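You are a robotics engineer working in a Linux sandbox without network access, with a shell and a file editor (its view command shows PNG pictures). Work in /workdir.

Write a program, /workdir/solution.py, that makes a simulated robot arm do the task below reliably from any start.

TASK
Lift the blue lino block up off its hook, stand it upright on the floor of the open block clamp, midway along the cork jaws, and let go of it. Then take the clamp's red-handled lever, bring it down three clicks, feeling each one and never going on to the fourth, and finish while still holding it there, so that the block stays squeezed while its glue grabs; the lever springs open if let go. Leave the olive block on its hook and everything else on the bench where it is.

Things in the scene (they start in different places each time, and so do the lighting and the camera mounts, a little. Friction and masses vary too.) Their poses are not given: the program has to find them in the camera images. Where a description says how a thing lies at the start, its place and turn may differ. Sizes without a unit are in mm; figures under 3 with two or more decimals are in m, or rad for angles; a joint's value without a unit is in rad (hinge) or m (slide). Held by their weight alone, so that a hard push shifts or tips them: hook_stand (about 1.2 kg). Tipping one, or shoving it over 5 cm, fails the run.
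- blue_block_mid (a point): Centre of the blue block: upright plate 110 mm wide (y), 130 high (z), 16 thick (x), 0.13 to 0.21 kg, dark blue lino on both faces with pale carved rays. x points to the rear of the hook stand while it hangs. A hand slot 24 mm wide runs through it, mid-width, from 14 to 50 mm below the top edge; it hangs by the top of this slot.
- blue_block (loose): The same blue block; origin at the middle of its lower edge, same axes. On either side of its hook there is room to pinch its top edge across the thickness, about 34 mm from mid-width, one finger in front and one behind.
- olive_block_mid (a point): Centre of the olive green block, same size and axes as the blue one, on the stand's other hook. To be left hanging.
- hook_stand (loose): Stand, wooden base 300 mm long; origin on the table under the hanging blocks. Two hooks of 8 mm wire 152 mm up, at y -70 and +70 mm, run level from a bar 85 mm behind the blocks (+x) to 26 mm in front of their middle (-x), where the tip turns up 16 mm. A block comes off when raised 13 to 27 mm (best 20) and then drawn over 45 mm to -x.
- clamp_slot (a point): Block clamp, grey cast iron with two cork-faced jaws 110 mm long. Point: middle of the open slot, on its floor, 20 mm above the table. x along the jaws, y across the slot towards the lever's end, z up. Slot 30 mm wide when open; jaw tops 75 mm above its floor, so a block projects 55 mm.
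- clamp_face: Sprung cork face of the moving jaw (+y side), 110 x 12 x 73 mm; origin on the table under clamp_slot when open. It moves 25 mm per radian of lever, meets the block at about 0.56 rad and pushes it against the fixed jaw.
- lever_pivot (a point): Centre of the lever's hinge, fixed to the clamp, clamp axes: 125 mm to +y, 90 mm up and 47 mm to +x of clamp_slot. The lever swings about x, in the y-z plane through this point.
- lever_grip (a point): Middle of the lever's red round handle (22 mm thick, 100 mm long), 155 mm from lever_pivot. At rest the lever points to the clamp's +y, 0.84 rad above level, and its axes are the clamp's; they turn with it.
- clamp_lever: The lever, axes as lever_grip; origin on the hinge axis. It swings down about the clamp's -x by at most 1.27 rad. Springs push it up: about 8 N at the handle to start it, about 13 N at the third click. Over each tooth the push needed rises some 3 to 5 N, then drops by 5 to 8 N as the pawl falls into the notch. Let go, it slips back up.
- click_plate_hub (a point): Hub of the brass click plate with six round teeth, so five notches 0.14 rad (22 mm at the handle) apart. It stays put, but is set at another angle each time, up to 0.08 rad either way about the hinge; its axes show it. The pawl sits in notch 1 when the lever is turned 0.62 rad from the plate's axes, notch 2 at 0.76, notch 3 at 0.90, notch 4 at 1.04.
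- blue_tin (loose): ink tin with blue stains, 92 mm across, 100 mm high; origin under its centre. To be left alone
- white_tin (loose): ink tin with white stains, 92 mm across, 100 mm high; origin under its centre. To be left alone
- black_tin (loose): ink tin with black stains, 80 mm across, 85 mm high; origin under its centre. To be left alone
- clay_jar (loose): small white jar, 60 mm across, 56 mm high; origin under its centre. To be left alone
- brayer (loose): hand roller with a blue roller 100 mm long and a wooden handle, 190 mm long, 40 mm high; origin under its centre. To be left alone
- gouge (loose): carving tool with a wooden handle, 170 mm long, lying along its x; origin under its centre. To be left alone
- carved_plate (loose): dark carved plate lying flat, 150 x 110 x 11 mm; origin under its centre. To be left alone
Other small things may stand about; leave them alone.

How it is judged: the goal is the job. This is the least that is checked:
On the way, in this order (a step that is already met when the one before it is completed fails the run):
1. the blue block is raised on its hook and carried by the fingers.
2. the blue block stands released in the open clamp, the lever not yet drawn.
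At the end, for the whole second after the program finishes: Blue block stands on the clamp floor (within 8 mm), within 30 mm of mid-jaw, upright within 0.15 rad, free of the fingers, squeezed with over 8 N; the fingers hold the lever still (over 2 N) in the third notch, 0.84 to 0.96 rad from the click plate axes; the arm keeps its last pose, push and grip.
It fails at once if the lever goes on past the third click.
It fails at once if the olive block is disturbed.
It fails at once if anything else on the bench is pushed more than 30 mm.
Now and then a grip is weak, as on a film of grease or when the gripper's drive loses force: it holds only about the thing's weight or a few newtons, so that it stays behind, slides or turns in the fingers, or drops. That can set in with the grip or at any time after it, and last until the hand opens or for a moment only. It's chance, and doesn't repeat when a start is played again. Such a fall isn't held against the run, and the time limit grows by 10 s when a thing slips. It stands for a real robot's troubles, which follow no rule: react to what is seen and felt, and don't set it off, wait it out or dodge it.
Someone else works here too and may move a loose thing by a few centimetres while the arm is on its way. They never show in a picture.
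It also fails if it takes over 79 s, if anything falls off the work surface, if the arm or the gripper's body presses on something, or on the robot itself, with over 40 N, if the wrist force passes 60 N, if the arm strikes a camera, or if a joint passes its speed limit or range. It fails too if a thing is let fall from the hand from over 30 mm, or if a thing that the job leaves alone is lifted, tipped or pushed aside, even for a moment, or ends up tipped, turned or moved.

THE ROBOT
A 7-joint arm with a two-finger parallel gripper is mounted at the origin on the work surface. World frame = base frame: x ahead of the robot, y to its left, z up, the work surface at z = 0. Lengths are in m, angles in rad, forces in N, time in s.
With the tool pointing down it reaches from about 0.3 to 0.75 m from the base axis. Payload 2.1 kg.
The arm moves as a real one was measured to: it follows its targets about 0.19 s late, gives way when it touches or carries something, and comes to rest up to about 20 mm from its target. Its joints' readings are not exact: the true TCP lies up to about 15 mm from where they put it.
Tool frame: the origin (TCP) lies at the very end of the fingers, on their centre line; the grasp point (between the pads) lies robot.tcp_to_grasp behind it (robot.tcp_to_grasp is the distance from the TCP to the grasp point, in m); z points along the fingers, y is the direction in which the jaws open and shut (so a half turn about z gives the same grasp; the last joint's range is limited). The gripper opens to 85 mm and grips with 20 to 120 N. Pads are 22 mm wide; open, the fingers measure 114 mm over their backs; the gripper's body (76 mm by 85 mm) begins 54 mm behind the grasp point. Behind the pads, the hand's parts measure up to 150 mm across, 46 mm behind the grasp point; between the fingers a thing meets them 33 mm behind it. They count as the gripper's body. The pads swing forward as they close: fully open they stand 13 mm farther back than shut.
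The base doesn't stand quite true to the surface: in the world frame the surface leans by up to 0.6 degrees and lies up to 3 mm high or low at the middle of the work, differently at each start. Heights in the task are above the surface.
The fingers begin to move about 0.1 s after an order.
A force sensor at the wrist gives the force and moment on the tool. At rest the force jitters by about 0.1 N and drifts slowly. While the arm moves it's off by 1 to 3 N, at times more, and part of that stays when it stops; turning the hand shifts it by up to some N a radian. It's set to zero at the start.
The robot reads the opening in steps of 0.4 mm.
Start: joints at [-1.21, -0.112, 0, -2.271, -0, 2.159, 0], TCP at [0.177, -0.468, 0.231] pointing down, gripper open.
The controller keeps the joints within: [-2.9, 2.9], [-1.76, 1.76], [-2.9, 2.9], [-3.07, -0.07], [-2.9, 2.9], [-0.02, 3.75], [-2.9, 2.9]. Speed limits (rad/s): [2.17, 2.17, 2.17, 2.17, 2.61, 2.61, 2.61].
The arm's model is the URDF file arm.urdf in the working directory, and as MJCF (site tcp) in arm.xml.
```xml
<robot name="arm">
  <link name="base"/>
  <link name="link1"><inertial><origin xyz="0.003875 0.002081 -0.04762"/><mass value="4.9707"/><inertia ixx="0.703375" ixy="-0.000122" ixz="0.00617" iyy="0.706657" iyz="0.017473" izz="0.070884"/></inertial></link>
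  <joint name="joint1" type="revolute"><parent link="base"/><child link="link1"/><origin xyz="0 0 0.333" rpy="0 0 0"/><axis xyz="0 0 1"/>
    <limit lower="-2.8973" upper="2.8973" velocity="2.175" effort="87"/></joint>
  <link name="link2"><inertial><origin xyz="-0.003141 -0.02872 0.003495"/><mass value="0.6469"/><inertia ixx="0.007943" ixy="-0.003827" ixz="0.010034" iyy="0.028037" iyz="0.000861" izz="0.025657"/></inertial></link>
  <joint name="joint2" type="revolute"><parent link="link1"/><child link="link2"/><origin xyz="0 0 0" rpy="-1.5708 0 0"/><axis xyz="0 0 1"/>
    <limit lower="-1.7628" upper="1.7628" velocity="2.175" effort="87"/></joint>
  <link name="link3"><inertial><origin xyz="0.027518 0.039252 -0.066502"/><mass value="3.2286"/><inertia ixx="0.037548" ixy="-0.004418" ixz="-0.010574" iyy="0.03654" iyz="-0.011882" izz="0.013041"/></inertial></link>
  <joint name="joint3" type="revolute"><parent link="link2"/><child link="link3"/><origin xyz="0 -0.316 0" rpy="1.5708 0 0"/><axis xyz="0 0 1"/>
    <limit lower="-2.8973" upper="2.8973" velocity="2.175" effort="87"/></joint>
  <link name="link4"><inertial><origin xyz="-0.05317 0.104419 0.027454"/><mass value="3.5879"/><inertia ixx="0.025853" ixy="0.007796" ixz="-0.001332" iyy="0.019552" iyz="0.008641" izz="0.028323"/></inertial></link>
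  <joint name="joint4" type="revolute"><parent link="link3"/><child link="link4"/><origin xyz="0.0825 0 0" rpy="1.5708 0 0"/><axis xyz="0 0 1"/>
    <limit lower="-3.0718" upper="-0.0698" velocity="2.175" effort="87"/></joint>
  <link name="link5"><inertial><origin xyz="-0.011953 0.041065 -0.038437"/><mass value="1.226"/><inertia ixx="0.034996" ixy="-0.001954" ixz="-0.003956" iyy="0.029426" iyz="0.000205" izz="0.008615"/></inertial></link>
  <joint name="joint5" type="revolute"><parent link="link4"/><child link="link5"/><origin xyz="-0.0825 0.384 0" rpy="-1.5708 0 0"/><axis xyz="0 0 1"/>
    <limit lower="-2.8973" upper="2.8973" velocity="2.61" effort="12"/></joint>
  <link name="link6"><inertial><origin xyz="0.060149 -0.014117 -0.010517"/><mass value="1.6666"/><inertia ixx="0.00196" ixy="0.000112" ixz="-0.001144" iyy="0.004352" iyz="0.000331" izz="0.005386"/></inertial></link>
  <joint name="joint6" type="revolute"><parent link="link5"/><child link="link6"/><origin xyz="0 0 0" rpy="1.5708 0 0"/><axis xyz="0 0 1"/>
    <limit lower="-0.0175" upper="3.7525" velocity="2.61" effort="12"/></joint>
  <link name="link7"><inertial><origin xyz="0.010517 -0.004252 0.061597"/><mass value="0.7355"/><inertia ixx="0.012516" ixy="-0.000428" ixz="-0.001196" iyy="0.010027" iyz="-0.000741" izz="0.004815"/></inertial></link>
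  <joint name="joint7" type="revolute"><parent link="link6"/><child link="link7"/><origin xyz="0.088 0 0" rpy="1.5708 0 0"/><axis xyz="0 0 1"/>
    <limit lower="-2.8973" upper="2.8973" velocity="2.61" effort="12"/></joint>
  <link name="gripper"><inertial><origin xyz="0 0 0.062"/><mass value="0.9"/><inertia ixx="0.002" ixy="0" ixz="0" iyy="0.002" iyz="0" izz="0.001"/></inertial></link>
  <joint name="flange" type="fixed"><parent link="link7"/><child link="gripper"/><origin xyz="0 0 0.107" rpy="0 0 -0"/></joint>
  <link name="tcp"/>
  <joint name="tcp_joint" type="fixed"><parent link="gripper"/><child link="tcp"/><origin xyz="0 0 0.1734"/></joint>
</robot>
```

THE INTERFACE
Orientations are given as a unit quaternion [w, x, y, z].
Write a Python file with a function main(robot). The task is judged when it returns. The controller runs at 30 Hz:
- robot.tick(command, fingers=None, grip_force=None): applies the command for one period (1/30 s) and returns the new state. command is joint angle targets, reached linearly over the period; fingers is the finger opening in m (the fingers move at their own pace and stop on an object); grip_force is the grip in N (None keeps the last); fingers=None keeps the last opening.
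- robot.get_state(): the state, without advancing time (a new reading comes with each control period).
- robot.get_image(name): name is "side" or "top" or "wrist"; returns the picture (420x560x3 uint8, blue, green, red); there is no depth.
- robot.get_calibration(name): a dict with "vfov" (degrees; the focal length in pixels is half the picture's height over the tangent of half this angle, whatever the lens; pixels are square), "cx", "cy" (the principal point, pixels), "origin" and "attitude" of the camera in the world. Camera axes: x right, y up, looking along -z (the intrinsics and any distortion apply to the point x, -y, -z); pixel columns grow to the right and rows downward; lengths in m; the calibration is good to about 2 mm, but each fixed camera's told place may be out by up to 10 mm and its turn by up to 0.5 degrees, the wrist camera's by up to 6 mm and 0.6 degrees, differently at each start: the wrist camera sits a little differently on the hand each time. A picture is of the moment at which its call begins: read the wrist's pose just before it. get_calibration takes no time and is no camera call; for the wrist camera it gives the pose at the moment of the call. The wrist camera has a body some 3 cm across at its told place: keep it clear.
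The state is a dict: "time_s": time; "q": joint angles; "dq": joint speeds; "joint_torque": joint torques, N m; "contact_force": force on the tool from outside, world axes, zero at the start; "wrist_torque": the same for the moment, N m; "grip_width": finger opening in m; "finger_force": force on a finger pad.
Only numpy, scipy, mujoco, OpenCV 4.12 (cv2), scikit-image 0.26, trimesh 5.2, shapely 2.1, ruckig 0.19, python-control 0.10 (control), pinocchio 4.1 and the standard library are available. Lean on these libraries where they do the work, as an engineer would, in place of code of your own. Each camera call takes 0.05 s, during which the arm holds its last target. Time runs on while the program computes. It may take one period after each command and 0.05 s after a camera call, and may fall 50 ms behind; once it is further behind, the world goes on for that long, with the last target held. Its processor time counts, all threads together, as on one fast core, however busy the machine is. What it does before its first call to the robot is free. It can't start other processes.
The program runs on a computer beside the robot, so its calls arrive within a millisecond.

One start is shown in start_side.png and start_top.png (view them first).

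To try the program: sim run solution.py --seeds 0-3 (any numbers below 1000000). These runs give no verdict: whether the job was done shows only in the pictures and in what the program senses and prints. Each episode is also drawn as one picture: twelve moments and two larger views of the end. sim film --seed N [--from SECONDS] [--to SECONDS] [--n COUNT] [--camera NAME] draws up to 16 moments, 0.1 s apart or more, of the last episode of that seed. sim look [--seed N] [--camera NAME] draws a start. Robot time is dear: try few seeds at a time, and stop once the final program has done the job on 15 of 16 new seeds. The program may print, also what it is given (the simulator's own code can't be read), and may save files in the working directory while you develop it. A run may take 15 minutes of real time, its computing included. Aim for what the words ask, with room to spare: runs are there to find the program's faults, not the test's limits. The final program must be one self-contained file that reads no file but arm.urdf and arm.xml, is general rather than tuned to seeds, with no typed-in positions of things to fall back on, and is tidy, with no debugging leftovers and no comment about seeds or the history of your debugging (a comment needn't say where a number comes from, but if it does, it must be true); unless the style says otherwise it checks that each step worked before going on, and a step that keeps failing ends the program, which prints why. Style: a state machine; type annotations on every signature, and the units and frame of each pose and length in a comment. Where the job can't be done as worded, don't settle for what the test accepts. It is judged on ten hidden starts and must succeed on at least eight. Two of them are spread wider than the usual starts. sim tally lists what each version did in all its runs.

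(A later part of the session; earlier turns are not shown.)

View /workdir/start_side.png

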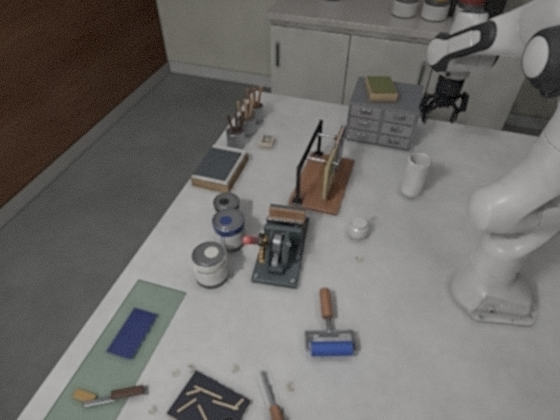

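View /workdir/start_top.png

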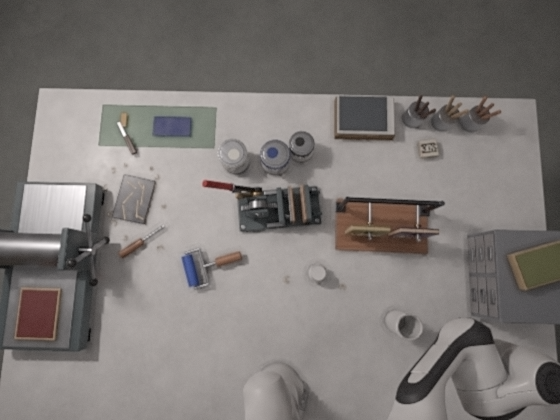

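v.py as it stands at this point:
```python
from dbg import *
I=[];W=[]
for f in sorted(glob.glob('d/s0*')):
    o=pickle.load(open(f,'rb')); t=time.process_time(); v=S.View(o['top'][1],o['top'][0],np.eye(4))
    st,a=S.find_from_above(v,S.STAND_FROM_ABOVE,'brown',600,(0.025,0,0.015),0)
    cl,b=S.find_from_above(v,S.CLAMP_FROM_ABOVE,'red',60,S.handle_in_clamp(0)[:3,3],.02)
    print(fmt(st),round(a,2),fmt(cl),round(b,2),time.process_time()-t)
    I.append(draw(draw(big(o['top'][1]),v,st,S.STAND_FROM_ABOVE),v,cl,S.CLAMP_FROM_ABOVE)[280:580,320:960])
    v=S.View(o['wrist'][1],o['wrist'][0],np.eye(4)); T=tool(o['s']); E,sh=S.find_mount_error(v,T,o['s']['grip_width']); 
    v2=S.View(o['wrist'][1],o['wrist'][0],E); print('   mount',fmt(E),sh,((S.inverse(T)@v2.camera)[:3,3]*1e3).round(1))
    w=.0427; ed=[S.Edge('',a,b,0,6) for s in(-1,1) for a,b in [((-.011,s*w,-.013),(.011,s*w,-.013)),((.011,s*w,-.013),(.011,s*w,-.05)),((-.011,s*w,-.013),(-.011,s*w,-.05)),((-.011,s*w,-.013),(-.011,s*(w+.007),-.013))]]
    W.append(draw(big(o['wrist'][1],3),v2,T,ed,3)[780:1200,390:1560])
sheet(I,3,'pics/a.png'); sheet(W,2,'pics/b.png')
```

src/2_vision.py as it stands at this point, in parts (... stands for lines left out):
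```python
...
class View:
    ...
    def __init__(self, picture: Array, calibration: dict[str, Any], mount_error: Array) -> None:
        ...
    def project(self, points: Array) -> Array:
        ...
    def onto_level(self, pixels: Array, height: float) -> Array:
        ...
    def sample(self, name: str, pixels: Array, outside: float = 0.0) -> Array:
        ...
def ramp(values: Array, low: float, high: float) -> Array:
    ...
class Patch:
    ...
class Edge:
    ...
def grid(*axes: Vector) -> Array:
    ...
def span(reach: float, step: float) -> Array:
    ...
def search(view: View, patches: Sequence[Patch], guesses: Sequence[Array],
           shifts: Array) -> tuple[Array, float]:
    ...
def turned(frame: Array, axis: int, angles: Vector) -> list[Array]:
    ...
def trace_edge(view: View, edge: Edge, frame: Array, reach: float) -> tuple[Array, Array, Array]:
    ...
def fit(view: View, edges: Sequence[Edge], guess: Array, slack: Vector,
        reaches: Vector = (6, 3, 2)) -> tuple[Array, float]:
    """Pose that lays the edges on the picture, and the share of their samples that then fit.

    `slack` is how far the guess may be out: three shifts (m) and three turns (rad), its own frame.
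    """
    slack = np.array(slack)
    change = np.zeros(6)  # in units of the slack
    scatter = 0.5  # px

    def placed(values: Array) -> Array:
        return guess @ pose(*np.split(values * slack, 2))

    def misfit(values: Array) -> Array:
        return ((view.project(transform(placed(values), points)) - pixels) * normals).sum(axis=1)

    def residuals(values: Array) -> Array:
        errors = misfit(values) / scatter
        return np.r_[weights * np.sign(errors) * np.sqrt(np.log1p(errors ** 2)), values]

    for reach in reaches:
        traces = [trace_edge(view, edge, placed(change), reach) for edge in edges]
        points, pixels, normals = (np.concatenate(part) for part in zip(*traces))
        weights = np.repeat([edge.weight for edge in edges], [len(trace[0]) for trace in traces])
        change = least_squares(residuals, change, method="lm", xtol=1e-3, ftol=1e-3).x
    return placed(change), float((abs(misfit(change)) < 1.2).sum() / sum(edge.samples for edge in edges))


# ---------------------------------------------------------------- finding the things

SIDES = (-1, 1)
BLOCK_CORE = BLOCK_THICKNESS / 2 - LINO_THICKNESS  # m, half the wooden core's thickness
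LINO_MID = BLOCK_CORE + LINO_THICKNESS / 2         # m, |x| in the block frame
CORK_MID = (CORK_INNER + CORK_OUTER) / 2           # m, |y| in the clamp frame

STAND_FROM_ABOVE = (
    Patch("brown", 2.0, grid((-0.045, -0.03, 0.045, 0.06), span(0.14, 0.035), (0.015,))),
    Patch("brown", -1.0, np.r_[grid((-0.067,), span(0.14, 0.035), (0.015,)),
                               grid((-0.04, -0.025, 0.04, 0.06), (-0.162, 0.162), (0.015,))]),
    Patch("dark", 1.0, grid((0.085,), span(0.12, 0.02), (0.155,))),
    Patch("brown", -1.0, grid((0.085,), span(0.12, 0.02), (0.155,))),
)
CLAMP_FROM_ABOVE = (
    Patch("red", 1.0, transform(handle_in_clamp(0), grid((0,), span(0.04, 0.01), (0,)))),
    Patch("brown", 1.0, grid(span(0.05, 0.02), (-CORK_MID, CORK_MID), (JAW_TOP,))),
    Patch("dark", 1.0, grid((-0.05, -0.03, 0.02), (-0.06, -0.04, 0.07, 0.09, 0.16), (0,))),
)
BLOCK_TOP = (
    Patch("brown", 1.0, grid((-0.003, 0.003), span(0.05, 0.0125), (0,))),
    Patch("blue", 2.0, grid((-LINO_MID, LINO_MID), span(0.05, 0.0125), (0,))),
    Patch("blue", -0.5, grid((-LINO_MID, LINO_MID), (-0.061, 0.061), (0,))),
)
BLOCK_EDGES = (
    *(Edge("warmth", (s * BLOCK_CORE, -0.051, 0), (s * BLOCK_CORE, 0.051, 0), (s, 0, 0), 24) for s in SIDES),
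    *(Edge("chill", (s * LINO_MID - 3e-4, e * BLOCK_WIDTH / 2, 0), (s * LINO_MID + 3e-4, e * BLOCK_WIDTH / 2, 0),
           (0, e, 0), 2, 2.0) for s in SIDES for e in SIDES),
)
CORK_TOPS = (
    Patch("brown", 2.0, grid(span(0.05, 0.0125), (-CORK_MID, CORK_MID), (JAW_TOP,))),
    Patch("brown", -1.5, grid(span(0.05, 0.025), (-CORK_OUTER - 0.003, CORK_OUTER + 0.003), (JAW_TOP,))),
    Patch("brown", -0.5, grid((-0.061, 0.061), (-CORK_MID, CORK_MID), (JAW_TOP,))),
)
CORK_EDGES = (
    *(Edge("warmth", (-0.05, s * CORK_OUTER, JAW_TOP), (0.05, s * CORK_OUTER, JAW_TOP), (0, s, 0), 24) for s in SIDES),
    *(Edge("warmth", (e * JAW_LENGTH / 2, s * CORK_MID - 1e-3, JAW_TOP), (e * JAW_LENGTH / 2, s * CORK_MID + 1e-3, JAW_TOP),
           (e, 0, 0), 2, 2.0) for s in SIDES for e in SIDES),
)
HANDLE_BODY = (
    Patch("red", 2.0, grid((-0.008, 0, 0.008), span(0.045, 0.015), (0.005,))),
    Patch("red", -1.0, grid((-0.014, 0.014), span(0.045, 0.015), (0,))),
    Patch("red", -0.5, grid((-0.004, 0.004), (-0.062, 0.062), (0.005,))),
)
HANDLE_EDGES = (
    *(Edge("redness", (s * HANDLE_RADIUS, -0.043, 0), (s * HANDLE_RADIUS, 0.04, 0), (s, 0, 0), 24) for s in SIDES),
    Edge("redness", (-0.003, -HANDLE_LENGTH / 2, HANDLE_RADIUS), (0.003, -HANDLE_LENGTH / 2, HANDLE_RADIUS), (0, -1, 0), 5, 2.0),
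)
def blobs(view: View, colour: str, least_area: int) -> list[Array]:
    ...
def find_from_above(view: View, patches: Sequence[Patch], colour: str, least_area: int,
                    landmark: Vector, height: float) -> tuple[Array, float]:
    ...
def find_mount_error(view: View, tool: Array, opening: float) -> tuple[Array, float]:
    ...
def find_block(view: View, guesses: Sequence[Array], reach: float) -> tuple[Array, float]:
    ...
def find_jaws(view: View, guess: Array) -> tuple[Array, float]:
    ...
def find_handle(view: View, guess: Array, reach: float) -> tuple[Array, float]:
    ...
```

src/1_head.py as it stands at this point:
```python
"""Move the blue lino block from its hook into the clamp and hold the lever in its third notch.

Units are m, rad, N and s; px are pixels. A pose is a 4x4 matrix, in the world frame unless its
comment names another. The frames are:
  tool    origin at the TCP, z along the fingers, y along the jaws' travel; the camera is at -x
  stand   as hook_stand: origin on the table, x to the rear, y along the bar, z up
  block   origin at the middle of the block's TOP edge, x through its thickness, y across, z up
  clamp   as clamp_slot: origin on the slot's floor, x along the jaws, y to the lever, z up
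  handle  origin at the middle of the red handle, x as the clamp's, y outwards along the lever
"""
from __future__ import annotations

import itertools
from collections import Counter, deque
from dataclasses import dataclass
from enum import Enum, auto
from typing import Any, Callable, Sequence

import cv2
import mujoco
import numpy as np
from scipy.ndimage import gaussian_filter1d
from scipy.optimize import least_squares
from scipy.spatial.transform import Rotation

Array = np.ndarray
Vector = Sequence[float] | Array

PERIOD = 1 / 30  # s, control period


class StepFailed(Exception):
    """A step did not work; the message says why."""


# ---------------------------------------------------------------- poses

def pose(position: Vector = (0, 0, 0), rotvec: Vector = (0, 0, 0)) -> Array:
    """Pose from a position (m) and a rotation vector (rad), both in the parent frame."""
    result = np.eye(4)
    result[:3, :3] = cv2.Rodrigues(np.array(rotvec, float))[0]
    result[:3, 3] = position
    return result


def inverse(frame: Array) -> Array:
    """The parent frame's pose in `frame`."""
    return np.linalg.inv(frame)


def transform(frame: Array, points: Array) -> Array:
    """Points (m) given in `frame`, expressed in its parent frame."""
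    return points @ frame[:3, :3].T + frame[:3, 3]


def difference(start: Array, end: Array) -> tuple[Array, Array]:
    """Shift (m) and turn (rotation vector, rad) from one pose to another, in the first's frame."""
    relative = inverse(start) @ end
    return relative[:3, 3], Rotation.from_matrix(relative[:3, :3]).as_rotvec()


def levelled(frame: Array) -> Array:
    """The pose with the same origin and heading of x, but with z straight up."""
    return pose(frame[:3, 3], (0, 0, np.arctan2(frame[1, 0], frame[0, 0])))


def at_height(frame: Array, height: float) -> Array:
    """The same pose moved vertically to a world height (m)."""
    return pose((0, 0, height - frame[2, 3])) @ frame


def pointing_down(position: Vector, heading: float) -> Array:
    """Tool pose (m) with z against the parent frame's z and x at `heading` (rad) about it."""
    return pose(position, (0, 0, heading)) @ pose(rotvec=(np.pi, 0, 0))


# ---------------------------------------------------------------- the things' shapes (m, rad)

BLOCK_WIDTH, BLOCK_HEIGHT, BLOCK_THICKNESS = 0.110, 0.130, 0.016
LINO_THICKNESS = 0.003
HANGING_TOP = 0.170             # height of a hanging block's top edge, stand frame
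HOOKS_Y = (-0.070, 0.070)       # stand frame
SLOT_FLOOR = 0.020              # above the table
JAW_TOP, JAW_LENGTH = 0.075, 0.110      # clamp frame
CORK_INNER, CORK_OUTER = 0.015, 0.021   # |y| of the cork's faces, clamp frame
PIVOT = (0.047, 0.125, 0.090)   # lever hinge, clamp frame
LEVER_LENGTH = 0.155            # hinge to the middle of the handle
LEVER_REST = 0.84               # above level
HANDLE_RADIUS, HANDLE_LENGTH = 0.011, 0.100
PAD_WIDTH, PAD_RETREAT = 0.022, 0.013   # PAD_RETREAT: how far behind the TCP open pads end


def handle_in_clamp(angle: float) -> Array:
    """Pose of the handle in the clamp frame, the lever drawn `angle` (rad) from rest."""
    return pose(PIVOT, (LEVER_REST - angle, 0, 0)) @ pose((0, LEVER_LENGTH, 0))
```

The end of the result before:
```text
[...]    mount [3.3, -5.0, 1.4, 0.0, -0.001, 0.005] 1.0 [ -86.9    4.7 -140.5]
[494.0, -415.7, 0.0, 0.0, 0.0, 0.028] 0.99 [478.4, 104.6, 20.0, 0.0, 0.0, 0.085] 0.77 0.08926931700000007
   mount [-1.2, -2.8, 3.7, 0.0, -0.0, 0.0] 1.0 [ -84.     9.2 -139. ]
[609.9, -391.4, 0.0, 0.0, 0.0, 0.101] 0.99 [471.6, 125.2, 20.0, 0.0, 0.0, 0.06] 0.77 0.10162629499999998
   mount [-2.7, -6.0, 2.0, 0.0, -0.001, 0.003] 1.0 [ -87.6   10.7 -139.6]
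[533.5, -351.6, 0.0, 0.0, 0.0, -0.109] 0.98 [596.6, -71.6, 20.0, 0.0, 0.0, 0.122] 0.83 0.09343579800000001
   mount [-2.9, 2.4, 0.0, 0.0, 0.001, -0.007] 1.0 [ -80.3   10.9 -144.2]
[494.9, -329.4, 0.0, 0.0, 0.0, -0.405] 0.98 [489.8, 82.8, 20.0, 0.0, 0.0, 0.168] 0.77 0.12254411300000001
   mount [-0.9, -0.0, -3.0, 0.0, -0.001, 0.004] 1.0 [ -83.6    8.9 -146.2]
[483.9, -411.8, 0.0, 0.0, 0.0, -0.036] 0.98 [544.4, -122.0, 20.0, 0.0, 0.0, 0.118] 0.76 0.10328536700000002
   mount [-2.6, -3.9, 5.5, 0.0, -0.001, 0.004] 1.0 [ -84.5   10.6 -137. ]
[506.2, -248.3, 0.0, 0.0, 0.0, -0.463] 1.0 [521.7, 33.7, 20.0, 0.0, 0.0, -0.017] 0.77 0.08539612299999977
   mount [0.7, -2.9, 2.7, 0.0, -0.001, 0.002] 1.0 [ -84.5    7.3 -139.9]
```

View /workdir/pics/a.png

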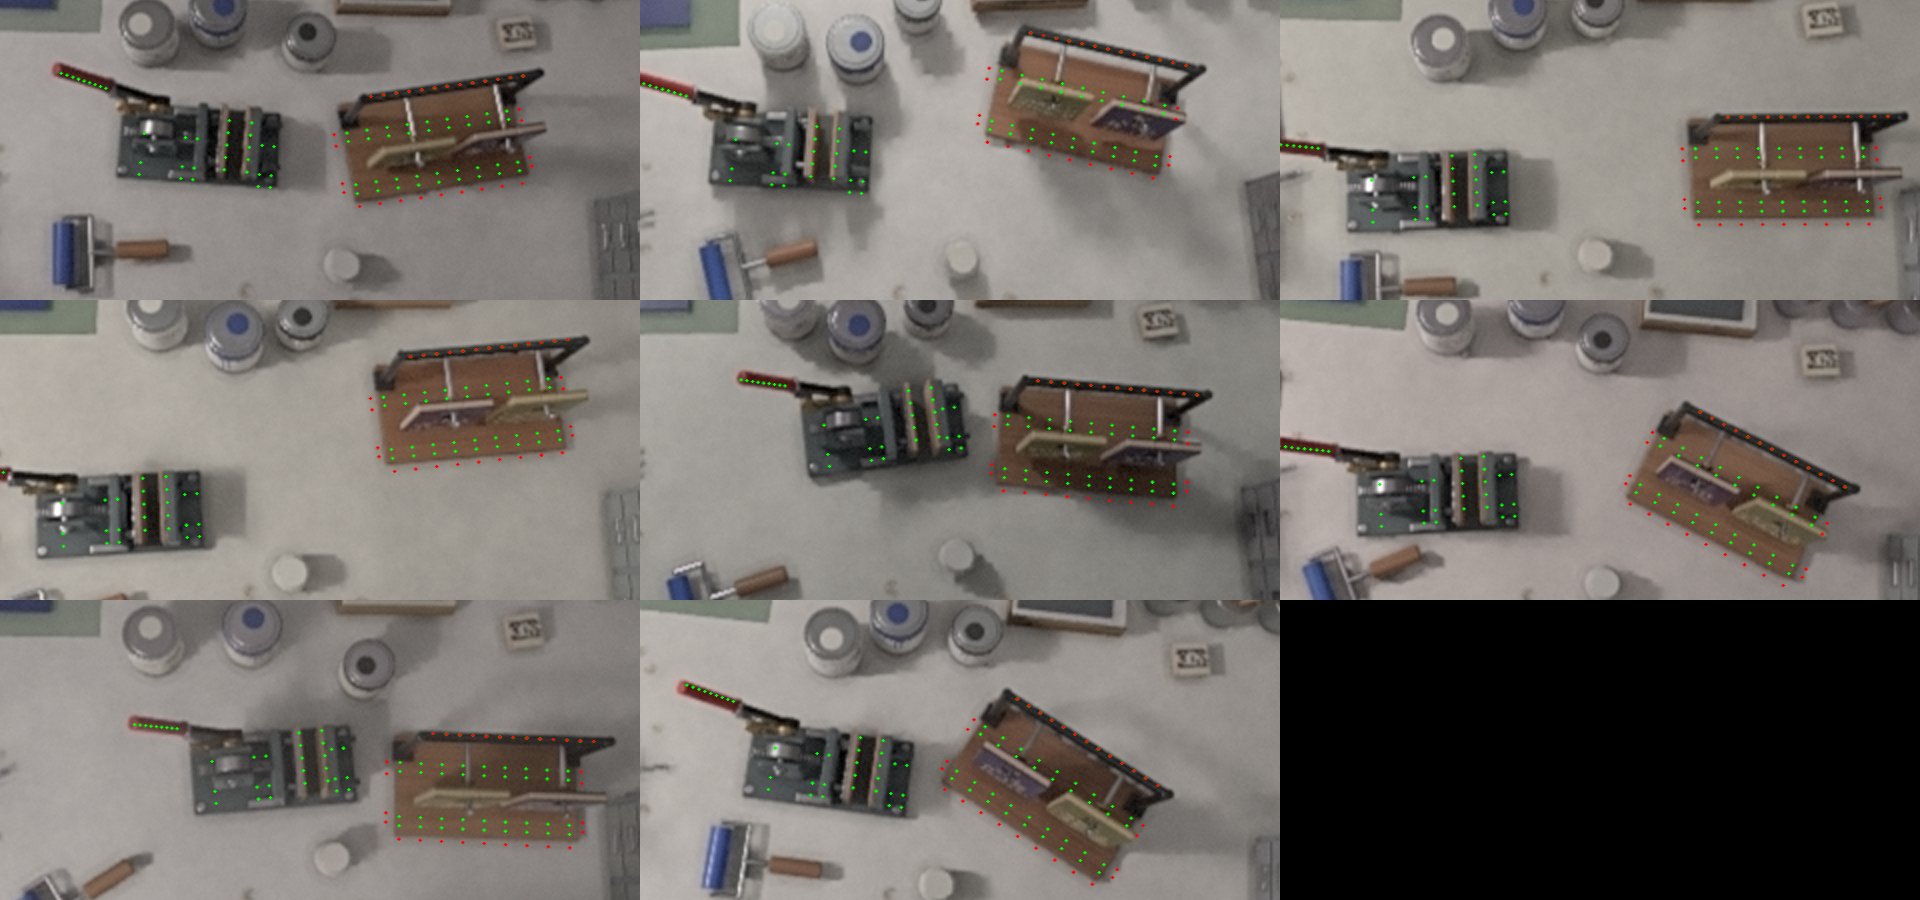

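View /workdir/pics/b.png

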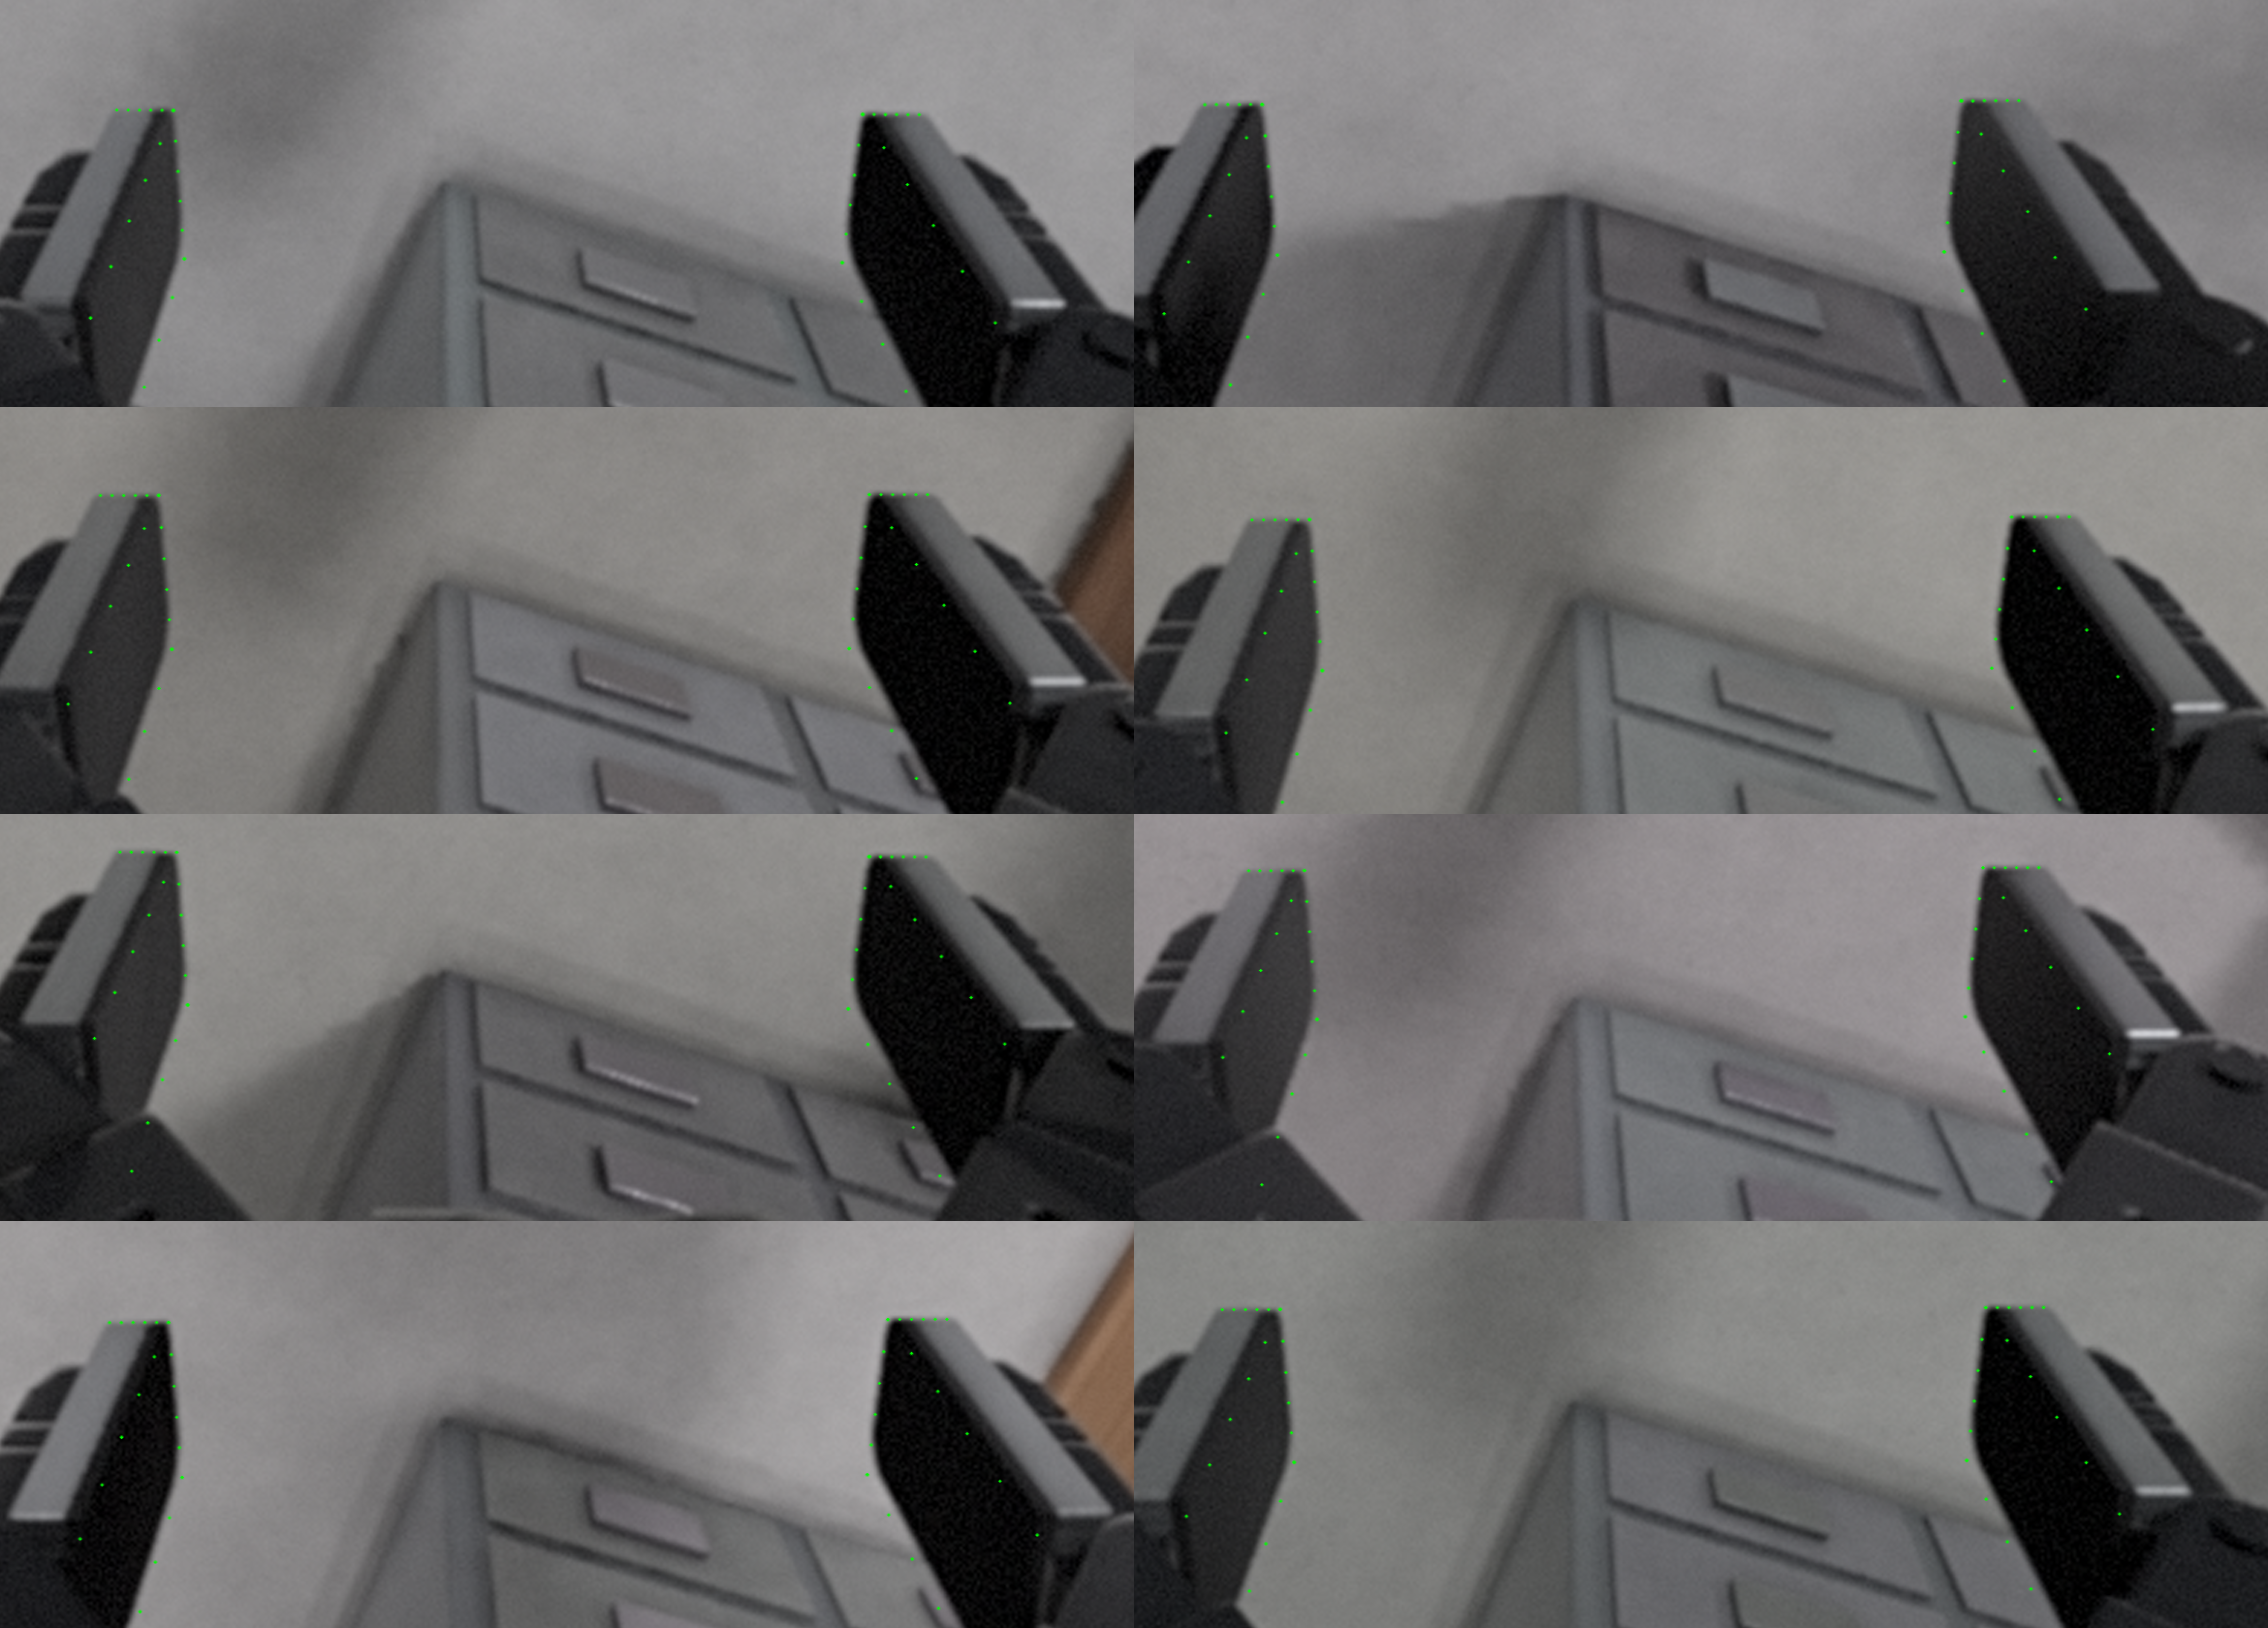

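```bash
cd /workdir; python - <<'E'
s=open('src/2_vision.py').read()
s=s.replace('''    Patch("dark", 1.0, grid((-0.05, -0.03, 0.02), (-0.06, -0.04, 0.07, 0.09, 0.16), (0,))),
''','''    Patch("brown", -0.5, grid(span(0.05, 0.02), (-0.027, 0.027), (JAW_TOP,))),
    Patch("dark", 1.0, grid((-0.06, -0.03, 0.02), (-0.06, -0.04, 0.11, 0.13, 0.16), (0,))),
    Patch("dark", -0.5, grid((-0.076,), (-0.06, -0.04, 0.11, 0.13, 0.16), (0,))),
''')
open('src/2_vision.py','w').write(s)
E
cat > src/3_arm.py <<'E'
# ---------------------------------------------------------------- the arm

# The arm acts like springs and dampers at the joints and at the flange, with dry friction.
JOINT_SPRING = np.diag([40.0, 30, 50, 25, 35, 25, 10])        # N m/rad
JOINT_DAMPER = np.diag([4.0, 6, 5, 5, 3, 2, 1])               # N m s/rad
FLANGE_SPRING = np.diag([400.0, 400, 400, 15, 15, 15])        # N/m, N m/rad
FLANGE_DAMPER = np.diag([37.0, 37, 37, 2, 2, 2])              # N s/m, N m s/rad
JOINT_FRICTION = np.array([0.75, 1.1, 0.9, 0.95, 0.7, 0.85, 0.45])  # N m
FLANGE = (0, 0, -0.1734)  # m, tool frame
TOP_JOINT_SPEED = 1.2     # rad/s


class Arm:
    """Kinematics, and a servo that makes the soft arm follow tool poses."""

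    def __init__(self, robot: Any) -> None:
        self.model = mujoco.MjModel.from_xml_path("arm.xml")
        self.data = mujoco.MjData(self.model)
        self.robot = robot
        self.state = robot.get_state()
        self.wanted = deque([np.array(self.state["q"])] * 4, maxlen=4)  # rad, latest joint references
        self.trim = np.zeros(7)             # rad, integral of the joint errors
        self.forces = deque([np.zeros(3)] * 6, maxlen=6)  # N, world axes, latest readings
        self.mount_error = np.eye(4)        # true wrist camera in the told one's frame
        self.opening: float | None = None   # m
        self.grip_force: float | None = None  # N

    def forward(self, joints: Array) -> Array:
        """Tool pose at the joint angles (rad)."""
        self.data.qpos[:] = joints
        mujoco.mj_kinematics(self.model, self.data)
        tool = pose(self.data.site_xpos[0])
        tool[:3, :3] = self.data.site_xmat[0].reshape(3, 3)
        return tool

    def jacobian(self, joints: Array, point: Vector = (0, 0, 0)) -> Array:
        """6x7 Jacobian, world axes, of a point (m, tool frame)."""
        where = transform(self.forward(joints), np.array(point, float))
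        mujoco.mj_comPos(self.model, self.data)
        result = np.zeros((6, 7))
        mujoco.mj_jac(self.model, self.data, result[:3], result[3:], where, self.model.site_bodyid[0])
        return result

    def solve(self, tool: Array, joints: Array) -> Array:
        """Joint angles (rad) close to `joints` that give the tool pose."""
        for _ in range(20):
            now = self.forward(joints)
            error = np.concatenate([now[:3, :3] @ part for part in difference(now, tool)])
            if np.linalg.norm(error) < 2e-5:
                break
            jacobian = self.jacobian(joints)
            joints = joints + jacobian.T @ np.linalg.solve(jacobian @ jacobian.T + 1e-4 * np.eye(6), error)
        low, high = self.model.jnt_range.T
        if np.linalg.norm(error) > 2e-3 or (joints < low + 0.04).any() or (joints > high - 0.04).any():
            raise StepFailed(f"the tool cannot reach {tool[:3, 3].round(3)}")
        return joints

    @property
    def tool(self) -> Array:
        """Tool pose by the joints' readings."""
        return self.forward(self.state["q"])

    @property
    def target(self) -> Array:
        """Tool pose that the servo is heading for."""
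        return self.forward(self.wanted[-1])

    def force(self, readings: int = 6) -> Array:
        """Mean of the latest wrist force readings (N, world axes)."""
        return np.mean(list(self.forces)[-readings:], axis=0)

    def step(self, joints: Array, push: Vector = (0, 0, 0), stiff: bool = True) -> None:
        """Follow the joint reference (rad) for one period, pushing (N, world axes) at the TCP.

        A stiff arm works off its position error; otherwise it is left to give way.
        """
        speed = (joints - self.wanted[-1]) / PERIOD
        acceleration = (joints - 2 * self.wanted[-1] + self.wanted[-2]) / PERIOD ** 2
        error = 0.5 * (self.wanted[-3] + self.wanted[-4]) - self.state["q"]  # orders act 2.5 periods late
        self.wanted.append(joints)
        torque = self.jacobian(joints)[:3].T @ np.array(push)
        flange = self.jacobian(joints, FLANGE)
        mujoco.mj_crb(self.model, self.data)
        inertial = np.zeros(7)
        mujoco.mj_mulM(self.model, self.data, inertial, acceleration)
        torque += np.clip(inertial, -6, 6) + (JOINT_DAMPER + flange.T @ FLANGE_DAMPER @ flange) @ speed
        torque += 0.85 * JOINT_FRICTION * np.tanh(speed / 0.01)
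        command = joints + np.linalg.solve(JOINT_SPRING + flange.T @ FLANGE_SPRING @ flange, torque)
        if stiff:
            self.trim = np.clip(self.trim + 3.0 * PERIOD * error, -0.08, 0.08)
            command += 0.5 * error
        self.state = self.robot.tick(command + self.trim, fingers=self.opening, grip_force=self.grip_force)
        self.forces.append(np.array(self.state["contact_force"]))

    def wait(self, duration: float, stiff: bool = True) -> None:
        """Keep the reference for a time (s)."""
        for _ in range(round(duration / PERIOD)):
            self.step(self.wanted[-1], stiff=stiff)

    def settle(self, tolerance: float = 0.002, patience: float = 0.8) -> None:
        """Wait up to `patience` (s) for the TCP to rest within `tolerance` (m) of its target."""
        for _ in range(round(patience / PERIOD)):
            before = self.tool[:3, 3]
            self.step(self.wanted[-1])
            now = self.tool[:3, 3]
            if np.linalg.norm(now - self.target[:3, 3]) < tolerance and np.linalg.norm(now - before) < 2e-4:
                return

    def give_in(self) -> None:
        """Take the present joint angles as the reference."""
        self.wanted.extend([np.array(self.state["q"])] * 4)

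    def move(self, goal: Array, speed: float = 0.25, force_limit: float = 25.0,
             stop: Callable[[], bool] = lambda: False) -> bool:
        """Move straight to a tool pose at a mean `speed` (m/s).

        Returns False, having stopped, if the force changes by `force_limit` (N) or `stop` says so.
        """
        start, rest = self.target, self.force()
        shift, turn = difference(start, goal)
        knots = np.linspace(0, 1, 4 + int(np.linalg.norm(shift) / 0.015 + np.linalg.norm(turn) / 0.06))
        path = [self.wanted[-1]]
        for share in knots[1:]:
            path.append(self.solve(start @ pose(share * shift, share * turn), path[-1]))
        steepest = abs(np.diff(path, axis=0)).max() / knots[1]  # rad per whole path
        duration = max(np.linalg.norm(shift) / speed, 1.875 * steepest / TOP_JOINT_SPEED,
                       2.2 * np.sqrt(np.linalg.norm(shift)), 0.3)
        spline = CubicSpline(knots, path)
        for phase in np.linspace(0, 1, int(duration / PERIOD) + 1)[1:]:
            self.step(spline(phase ** 3 * (10 - 15 * phase + 6 * phase ** 2)))
            if np.linalg.norm(self.force(2) - rest) > force_limit or stop():
                self.give_in()
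                return False
        return True

    def travel(self, goal: Array, speed: float = 0.25) -> None:
        """Move to a tool pose through what should be free space."""
        if not self.move(goal, speed):
            raise StepFailed("the hand ran into something")

    def fingers(self, opening: float, grip_force: float | None = None) -> None:
        """Order an opening (m) and a grip (N), and wait until the fingers stop."""
        self.opening, self.grip_force = opening, grip_force
        self.wait(0.2, stiff=False)
        for _ in range(30):
            before = self.state["grip_width"]
            self.wait(2 * PERIOD, stiff=False)
            if abs(self.state["grip_width"] - before) < 2e-4:
                return

    def look(self, camera: str = "wrist") -> tuple[View, Array]:
        """A picture, and the tool pose when it was taken."""
        self.state = self.robot.get_state()
        calibration = self.robot.get_calibration(camera)
        mount_error = self.mount_error if camera == "wrist" else np.eye(4)
        return View(self.robot.get_image(camera), calibration, mount_error), self.tool


E
sed -i 's/^from scipy.ndimage/from scipy.interpolate import CubicSpline\nfrom scipy.ndimage/' src/1_head.py
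cat > exp1.py <<'E'
def P(n,T,sh=0):
    print(n,np.r_[T[:3,3]*1e3].round(1).tolist(),Rotation.from_matrix(T[:3,:3]).as_rotvec().round(3).tolist(),round(sh,2),'t',round(ARM.state['time_s'],1))
def main(robot):
    global ARM
    a=ARM=Arm(robot)
    v,tool=a.look(); a.mount_error,sh=find_mount_error(v,tool,a.state['grip_width']); P('mount',a.mount_error,sh)
    v,_=a.look('top')
    stand,s=find_from_above(v,STAND_FROM_ABOVE,'brown',600,(0.025,0,0.015),0); P('stand',stand,s)
    clamp,s=find_from_above(v,CLAMP_FROM_ABOVE,'red',60,handle_in_clamp(0)[:3,3],.02); P('clamp',clamp,s)
    a.opening=0.07
    a.travel(at_height(a.target,.30))
    a.travel(stand@pointing_down((0,0.03,.33),-np.pi/2),.3); a.settle(.005)
    v,_=a.look(); b,sh=find_block(v,[stand@pose((0,y,HANGING_TOP)) for y in HOOKS_Y],.05); P('block',b,sh)
    if sh<.5: return
    b=levelled(b)
    a.travel(b@pointing_down((0,-.04,.05),-np.pi/2)); a.settle()
    v,_=a.look(); b,sh=find_block(v,[b],.03); P('block',b,sh); b=levelled(b)
    if sh<.5: return
    a.travel(b@pointing_down((0,-.034,.03),-np.pi/2))
    print(a.move(b@pointing_down((0,-.034,-.038),-np.pi/2),.08,7)); a.settle()
    def hand(n):
        v,t=a.look(); g=t@inverse(pointing_down((0,-.034,-.038),-np.pi/2)); b,sh=fit(v,BLOCK_EDGES,g,(.005,.01,.01,.1,.002,.03),(16,6,3)); P(n,inverse(g)@b,sh); print('  F',a.force().round(1),a.state['grip_width'],a.state['finger_force']); return b
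    P('b',hand('open'))
    a.fingers(0,60); hand('shut')
    a.move(pose((0,0,.02))@a.target,.03); a.settle(); hand('raised')
    print(a.move(pose(-.065*b[:3,0])@a.target,.06,7)); hand('drawn')
    a.travel(at_height(a.target,.29))
    a.travel(clamp@pointing_down((.06,.055,.27),0)); a.settle()
    v,_=a.look(); c,sh=find_jaws(v,clamp); P('jaws',c,sh)
    if sh<.5: return
    a.travel(c@pointing_down((.058,.055,.20),0)); a.settle()
    v,_=a.look(); c,sh=find_jaws(v,c); P('jaws',c,sh); hand('carry'); c=levelled(c)
    a.travel(c@pointing_down((.034,0,.19),0)); a.settle(); hand('over')
    print(a.move(c@pointing_down((.034,0,.105),0),.06,7)); a.settle(); hand('in'); tr=a.trim.copy()
    print(a.move(c@pointing_down((.034,0,.07),0),.015,4)); a.trim=tr; a.wait(.3,False); P('touch',inverse(c)@a.tool); hand('down')
    a.fingers(.05); a.wait(.2); hand('released')
    a.travel(c@pointing_down((.04,0,.19),0)); a.settle(); v,_=a.look(); b,sh=find_block(v,[c@pose((0,0,.13),(0,0,np.pi/2))],.02); P('stands',inverse(c)@b,sh)
    a.opening=.07
    h=c@handle_in_clamp(0)
    G=lambda d:pointing_down((0,0,d-robot.tcp_to_grasp),np.pi/2)
    a.travel(at_height(a.target,.28))
    a.travel(h@G(.07)); a.settle()
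    v,_=a.look(); h2,sh=find_handle(v,h,.018); P('handle',inverse(h)@h2,sh)
    if sh<.5: return
    h2=h@pose((inverse(h)@h2)[:3,3])
    print(a.move(h2@G(0),.08,7)); a.settle()
    v,t=a.look(); h3,sh=find_handle(v,h2,.008); P('handle',inverse(h2)@h3,sh)
    a.fingers(0,100); a.wait(.2,False); a.give_in()
    v,t=a.look(); h3,sh=find_handle(v,h2,.008); P('handle',inverse(t@inverse(G(0)))@h3,sh); print(a.state['grip_width'],a.state['finger_force'])
    c2=a.tool@inverse(G(0))@inverse(handle_in_clamp(0)); c2=pose(c2[:3,3]+0)@pose(rotvec=Rotation.from_matrix(c2[:3,:3]).as_rotvec())
    robot.note('lever',c2)
    th=0;n=0
    while th<.97:
        n+=1; th+=PERIOD*min(n/20*.3,.3 if th<.35 else .12); H=c2@handle_in_clamp(th)
        a.step(a.solve(H@G(0),a.wanted[-1]),-H[:3,2]*(7*min(1,n/10)+5*th),False)
    for i in range(20): a.step(a.wanted[-1],-H[:3,2]*12,False)
    v,t=a.look(); h3,sh=find_handle(v,t@inverse(G(0)),.015); P('handle',inverse(t@inverse(G(0)))@h3,sh); a.look('side')
E
cat > rec.py <<'E'

import pickle as _pk, traceback as _tb, time as _tm
_main=main
class _Rec:
    def __init__(s,r): s.r=r; s.log=[]; s.ims=[]; s.notes=[]; s.tcp_to_grasp=r.tcp_to_grasp; s.last=None
    def get_state(s): s.last=s.r.get_state(); return s.last
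    def get_calibration(s,n): return s.r.get_calibration(n)
    def get_image(s,n):
        c=s.r.get_calibration(n); im=s.r.get_image(n); s.ims.append((n,s.last,c,im)); return im
    def tick(s,c,fingers=None,grip_force=None):
        s.last=s.r.tick(c,fingers=fingers,grip_force=grip_force); s.log.append((np.array(c),s.last,_W[0].wanted[-1])); return s.last
    def note(s,*a): s.notes.append((s.last['time_s'],)+a)
_W=[]; _i=Arm.__init__
def _init(s,r): _W[:]=[s]; _i(s,r)
Arm.__init__=_init
def main(robot):
    r=_Rec(robot); _W.clear(); globals()['REC']=r
    try: _main(r)
    except Exception: print(_tb.format_exc())
    tag='%d'%(_tm.time_ns()//1000%10**9); print('tag',tag)
    _pk.dump((r.log,r.ims,r.notes),open('d/r_%s.pkl'%tag,'wb'))
E
cat src/[1-3]*.py exp1.py rec.py > dev.py; python v.py | grep -v mount; sim run dev.py --seeds 0-1
```

```text
[567.2, -333.7, 0.0, 0.0, 0.0, 0.156] 1.0 [573.1, 0.0, 20.0, 0.0, 0.0, -0.054] 0.78 0.10942416899999996
[593.6, -316.8, 0.0, 0.0, 0.0, -0.263] 0.95 [553.0, 103.8, 20.0, 0.0, 0.0, -0.11] 0.8 0.1408430399999998
[494.0, -415.7, 0.0, 0.0, 0.0, 0.028] 0.99 [470.2, 106.9, 20.0, 0.0, 0.0, 0.04] 0.78 0.12416473700000008
[609.9, -391.4, 0.0, 0.0, 0.0, 0.101] 0.99 [467.5, 125.8, 20.0, 0.0, 0.0, 0.06] 0.76 0.09918646899999994
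[533.5, -351.6, 0.0, 0.0, 0.0, -0.109] 0.98 [579.0, -72.1, 20.0, 0.0, 0.0, 0.047] 0.78 0.10550378300000007
[494.9, -329.4, 0.0, 0.0, 0.0, -0.405] 0.98 [481.5, 83.6, 20.0, 0.0, 0.0, 0.123] 0.77 0.12188598100000014
[483.9, -411.8, 0.0, 0.0, 0.0, -0.036] 0.98 [538.4, -122.6, 20.0, 0.0, 0.0, 0.088] 0.74 0.11578007299999982
[506.2, -248.3, 0.0, 0.0, 0.0, -0.463] 1.0 [519.9, 33.9, 20.0, 0.0, 0.0, -0.017] 0.76 0.08721854100000037
seed 0: ran (34.68 s, 0.1 s of it while the program computed)
  peaks (forces smoothed over 0.04 s; joint_speed as a share of its limit): {'wrist_N': 15.62, 'joint_speed': 0.46}
  printed:
    mount [-2.7, -6.0, 2.0] [0.0, -0.001, 0.004] 1.0 t 0.0
    stand [609.9, -391.4, 0.0] [0.0, 0.0, 0.101] 0.99 t 0.1
    clamp [467.5, 125.8, 20.0] [0.0, 0.0, 0.06] 0.76 t 0.1
    block [594.2, -333.9, 177.3] [-0.004, -0.0, 0.07] 0.57 t 4.5
    block [596.5, -331.4, 175.8] [-0.006, 0.0, 0.065] 0.55 t 6.0
    True
    open [3.2, 3.2, -16.2] [-0.002, -0.0, 0.016] 0.93 t 7.3
      F [ 2.3 -0.5 -0.9] 0.069894 0.0
    b [599.7, -328.1, 158.9] [0.001, -0.001, 0.081] 0 t 7.3
    shut [2.3, 3.4, -17.0] [0.003, -0.0, -0.002] 0.93 t 8.0
      F [ 2.7 -0.7  0.1] 0.015179000000000002 60.43192505836487
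    raised [2.3, 3.5, -17.1] [0.001, -0.0, -0.003] 0.93 t 8.7
      F [ 2.3 -0.9 -1.6] 0.015179000000000002 60.37197232246399
    True
    drawn [2.3, 3.4, -17.2] [0.004, -0.0, -0.002] 0.93 t 9.8
      F [ 2.  -1.  -1.8] 0.015179000000000002 60.335458517074585
    jaws [465.6, 121.2, 27.9] [-0.0, 0.0, 0.047] 1.0 t 13.4
    jaws [465.0, 123.2, 27.0] [-0.001, 0.0, 0.052] 0.98 t 14.3
    carry [2.5, 3.4, -17.2] [0.018, -0.0, -0.001] 0.93 t 14.4
      F [-9.3 -4.3 -1.6] 0.015179000000000002 60.258082151412964
    over [2.6, 3.2, -17.1] [0.013, -0.0, -0.001] 0.93 t 15.2
      F [-9.4 -4.1 -1.6] 0.015179000000000002 60.2585506439209
    True
    in [2.5, 3.5, -16.9] [0.012, -0.0, -0.001] 0.93 t 16.7
      F [-9.4 -4.2 -2. ] 0.015179000000000002 60.25163769721985
    False
    touch [34.6, -0.2, 91.2] [3.138, -0.001, 0.005] 0 t 18.2
    down [2.5, 3.5, -16.5] [0.006, 0.0, -0.003] 0.93 t 18.2
      F [-10.   -4.4   2.4] 0.015179000000000002 60.74025750160217
    released [3.3, 2.8, -16.8] [0.014, 0.0, -0.003] 0.93 t 19.0
      F [-9.1 -4.3 -0.1] 0.050126000000000004 0.0
    stands [-1.3, -1.4, 129.1] [-0.005, -0.005, 1.563] 0.57 t 19.9
    handle [-3.9, 0.7, -12.5] [0.001, 0.0, 0.001] 0.94 t 24.0
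    True
    handle [0.0, 1.4, 4.4] [-0.003, -0.0, 0.014] 0.77 t 25.1
    handle [-1.0, 0.9, 3.0] [-0.002, 0.003, 0.015] 0.58 t 25.9
    0.020121 100.58770895004272
    handle [-1.3, 2.0, -1.0] [0.002, 0.0, 0.011] 0.74 t 33.3
    tag 119199972
seed 1: ran (36.43 s, 0.07 s of it while the program computed)
  peaks (forces smoothed over 0.04 s; joint_speed as a share of its limit): {'wrist_N': 17.77, 'joint_speed': 0.45}
  printed:
    mount [3.3, -5.0, 1.4] [0.0, -0.001, 0.005] 1.0 t 0.0
    stand [593.6, -316.8, 0.0] [0.0, 0.0, -0.263] 0.95 t 0.1
    clamp [553.0, 103.8, 20.0] [0.0, 0.0, -0.11] 0.8 t 0.1
    block [584.2, -411.6, 139.9] [0.0, -0.0, -0.279] 0.8 t 3.5
    block [576.4, -426.9, 150.5] [0.001, 0.0, -0.284] 0.93 t 5.1
    True
    open [0.5, 0.2, 11.0] [-0.018, -0.0, 0.002] 0.75 t 6.3
      F [-3.4 -1.  -0.8] 0.069894 0.0
    b [577.0, -427.4, 161.3] [-0.017, 0.002, -0.281] 0 t 6.3
    shut [1.0, 0.1, 10.3] [-0.007, -0.0, 0.005] 0.79 t 7.0
      F [-3.1 -1.   0.5] 0.015179000000000002 59.26630675792694
    raised [1.0, 0.1, 10.1] [-0.008, -0.0, 0.005] 0.79 t 7.8
      F [-3.2 -1.2 -1.5] 0.015179000000000002 59.03860867023468
    True
    drawn [1.0, 0.1, 9.5] [-0.006, -0.0, 0.005] 0.79 t 8.9
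      F [-3.7 -1.  -2.1] 0.015179000000000002 59.02758300304413
    jaws [575.6, 83.3, 27.2] [-0.0, 0.0, -0.103] 1.0 t 12.3
    jaws [575.3, 84.0, 24.9] [-0.001, 0.0, -0.106] 0.96 t 13.8
    carry [1.0, 0.0, 9.2] [-0.002, -0.0, 0.005] 0.79 t 13.8
      F [ 2.4  5.9 -1.9] 0.015179000000000002 58.93702805042267
    over [1.0, 0.0, 9.3] [0.002, -0.0, 0.006] 0.79 t 15.2
      F [ 2.2  5.6 -1.9] 0.015179000000000002 58.940590023994446
    True
    in [1.0, 0.0, 9.4] [-0.001, -0.0, 0.005] 0.79 t 16.7
      F [ 2.1  5.7 -2.2] 0.015179000000000002 58.944207429885864
    False
    touch [34.7, -0.0, 74.4] [3.141, -0.0, 0.001] 0 t 18.9
    down [1.0, 0.0, 9.3] [0.001, -0.0, 0.005] 0.79 t 18.9
      F [0.6 5.4 1.3] 0.015179000000000002 60.523420067620464
    released [2.7, 0.3, -1.1] [0.02, -0.0, 0.022] 0.86 t 19.6
      F [ 2.5  5.6 -0.1] 0.050126000000000004 0.0
    stands [-14.7, -0.6, 98.7] [0.001, 0.001, 1.587] 0.93 t 21.2
    handle [-3.9, -4.0, -16.1] [0.002, 0.0, 0.003] 1.0 t 25.1
    True
    handle [-0.7, 1.9, 5.3] [0.001, 0.0, 0.009] 0.87 t 26.9
    handle [-0.3, 1.4, 4.2] [-0.001, -0.002, 0.007] 0.68 t 27.7
    0.020121 99.98757719993591
    handle [-0.4, 1.7, 2.9] [0.003, -0.0, 0.004] 0.7 t 35.0
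    tag 124062439
seed 0 drawn, picture: /workdir/pics/film_11_0.png
seed 1 drawn, picture: /workdir/pics/film_11_1.png
2 run
```

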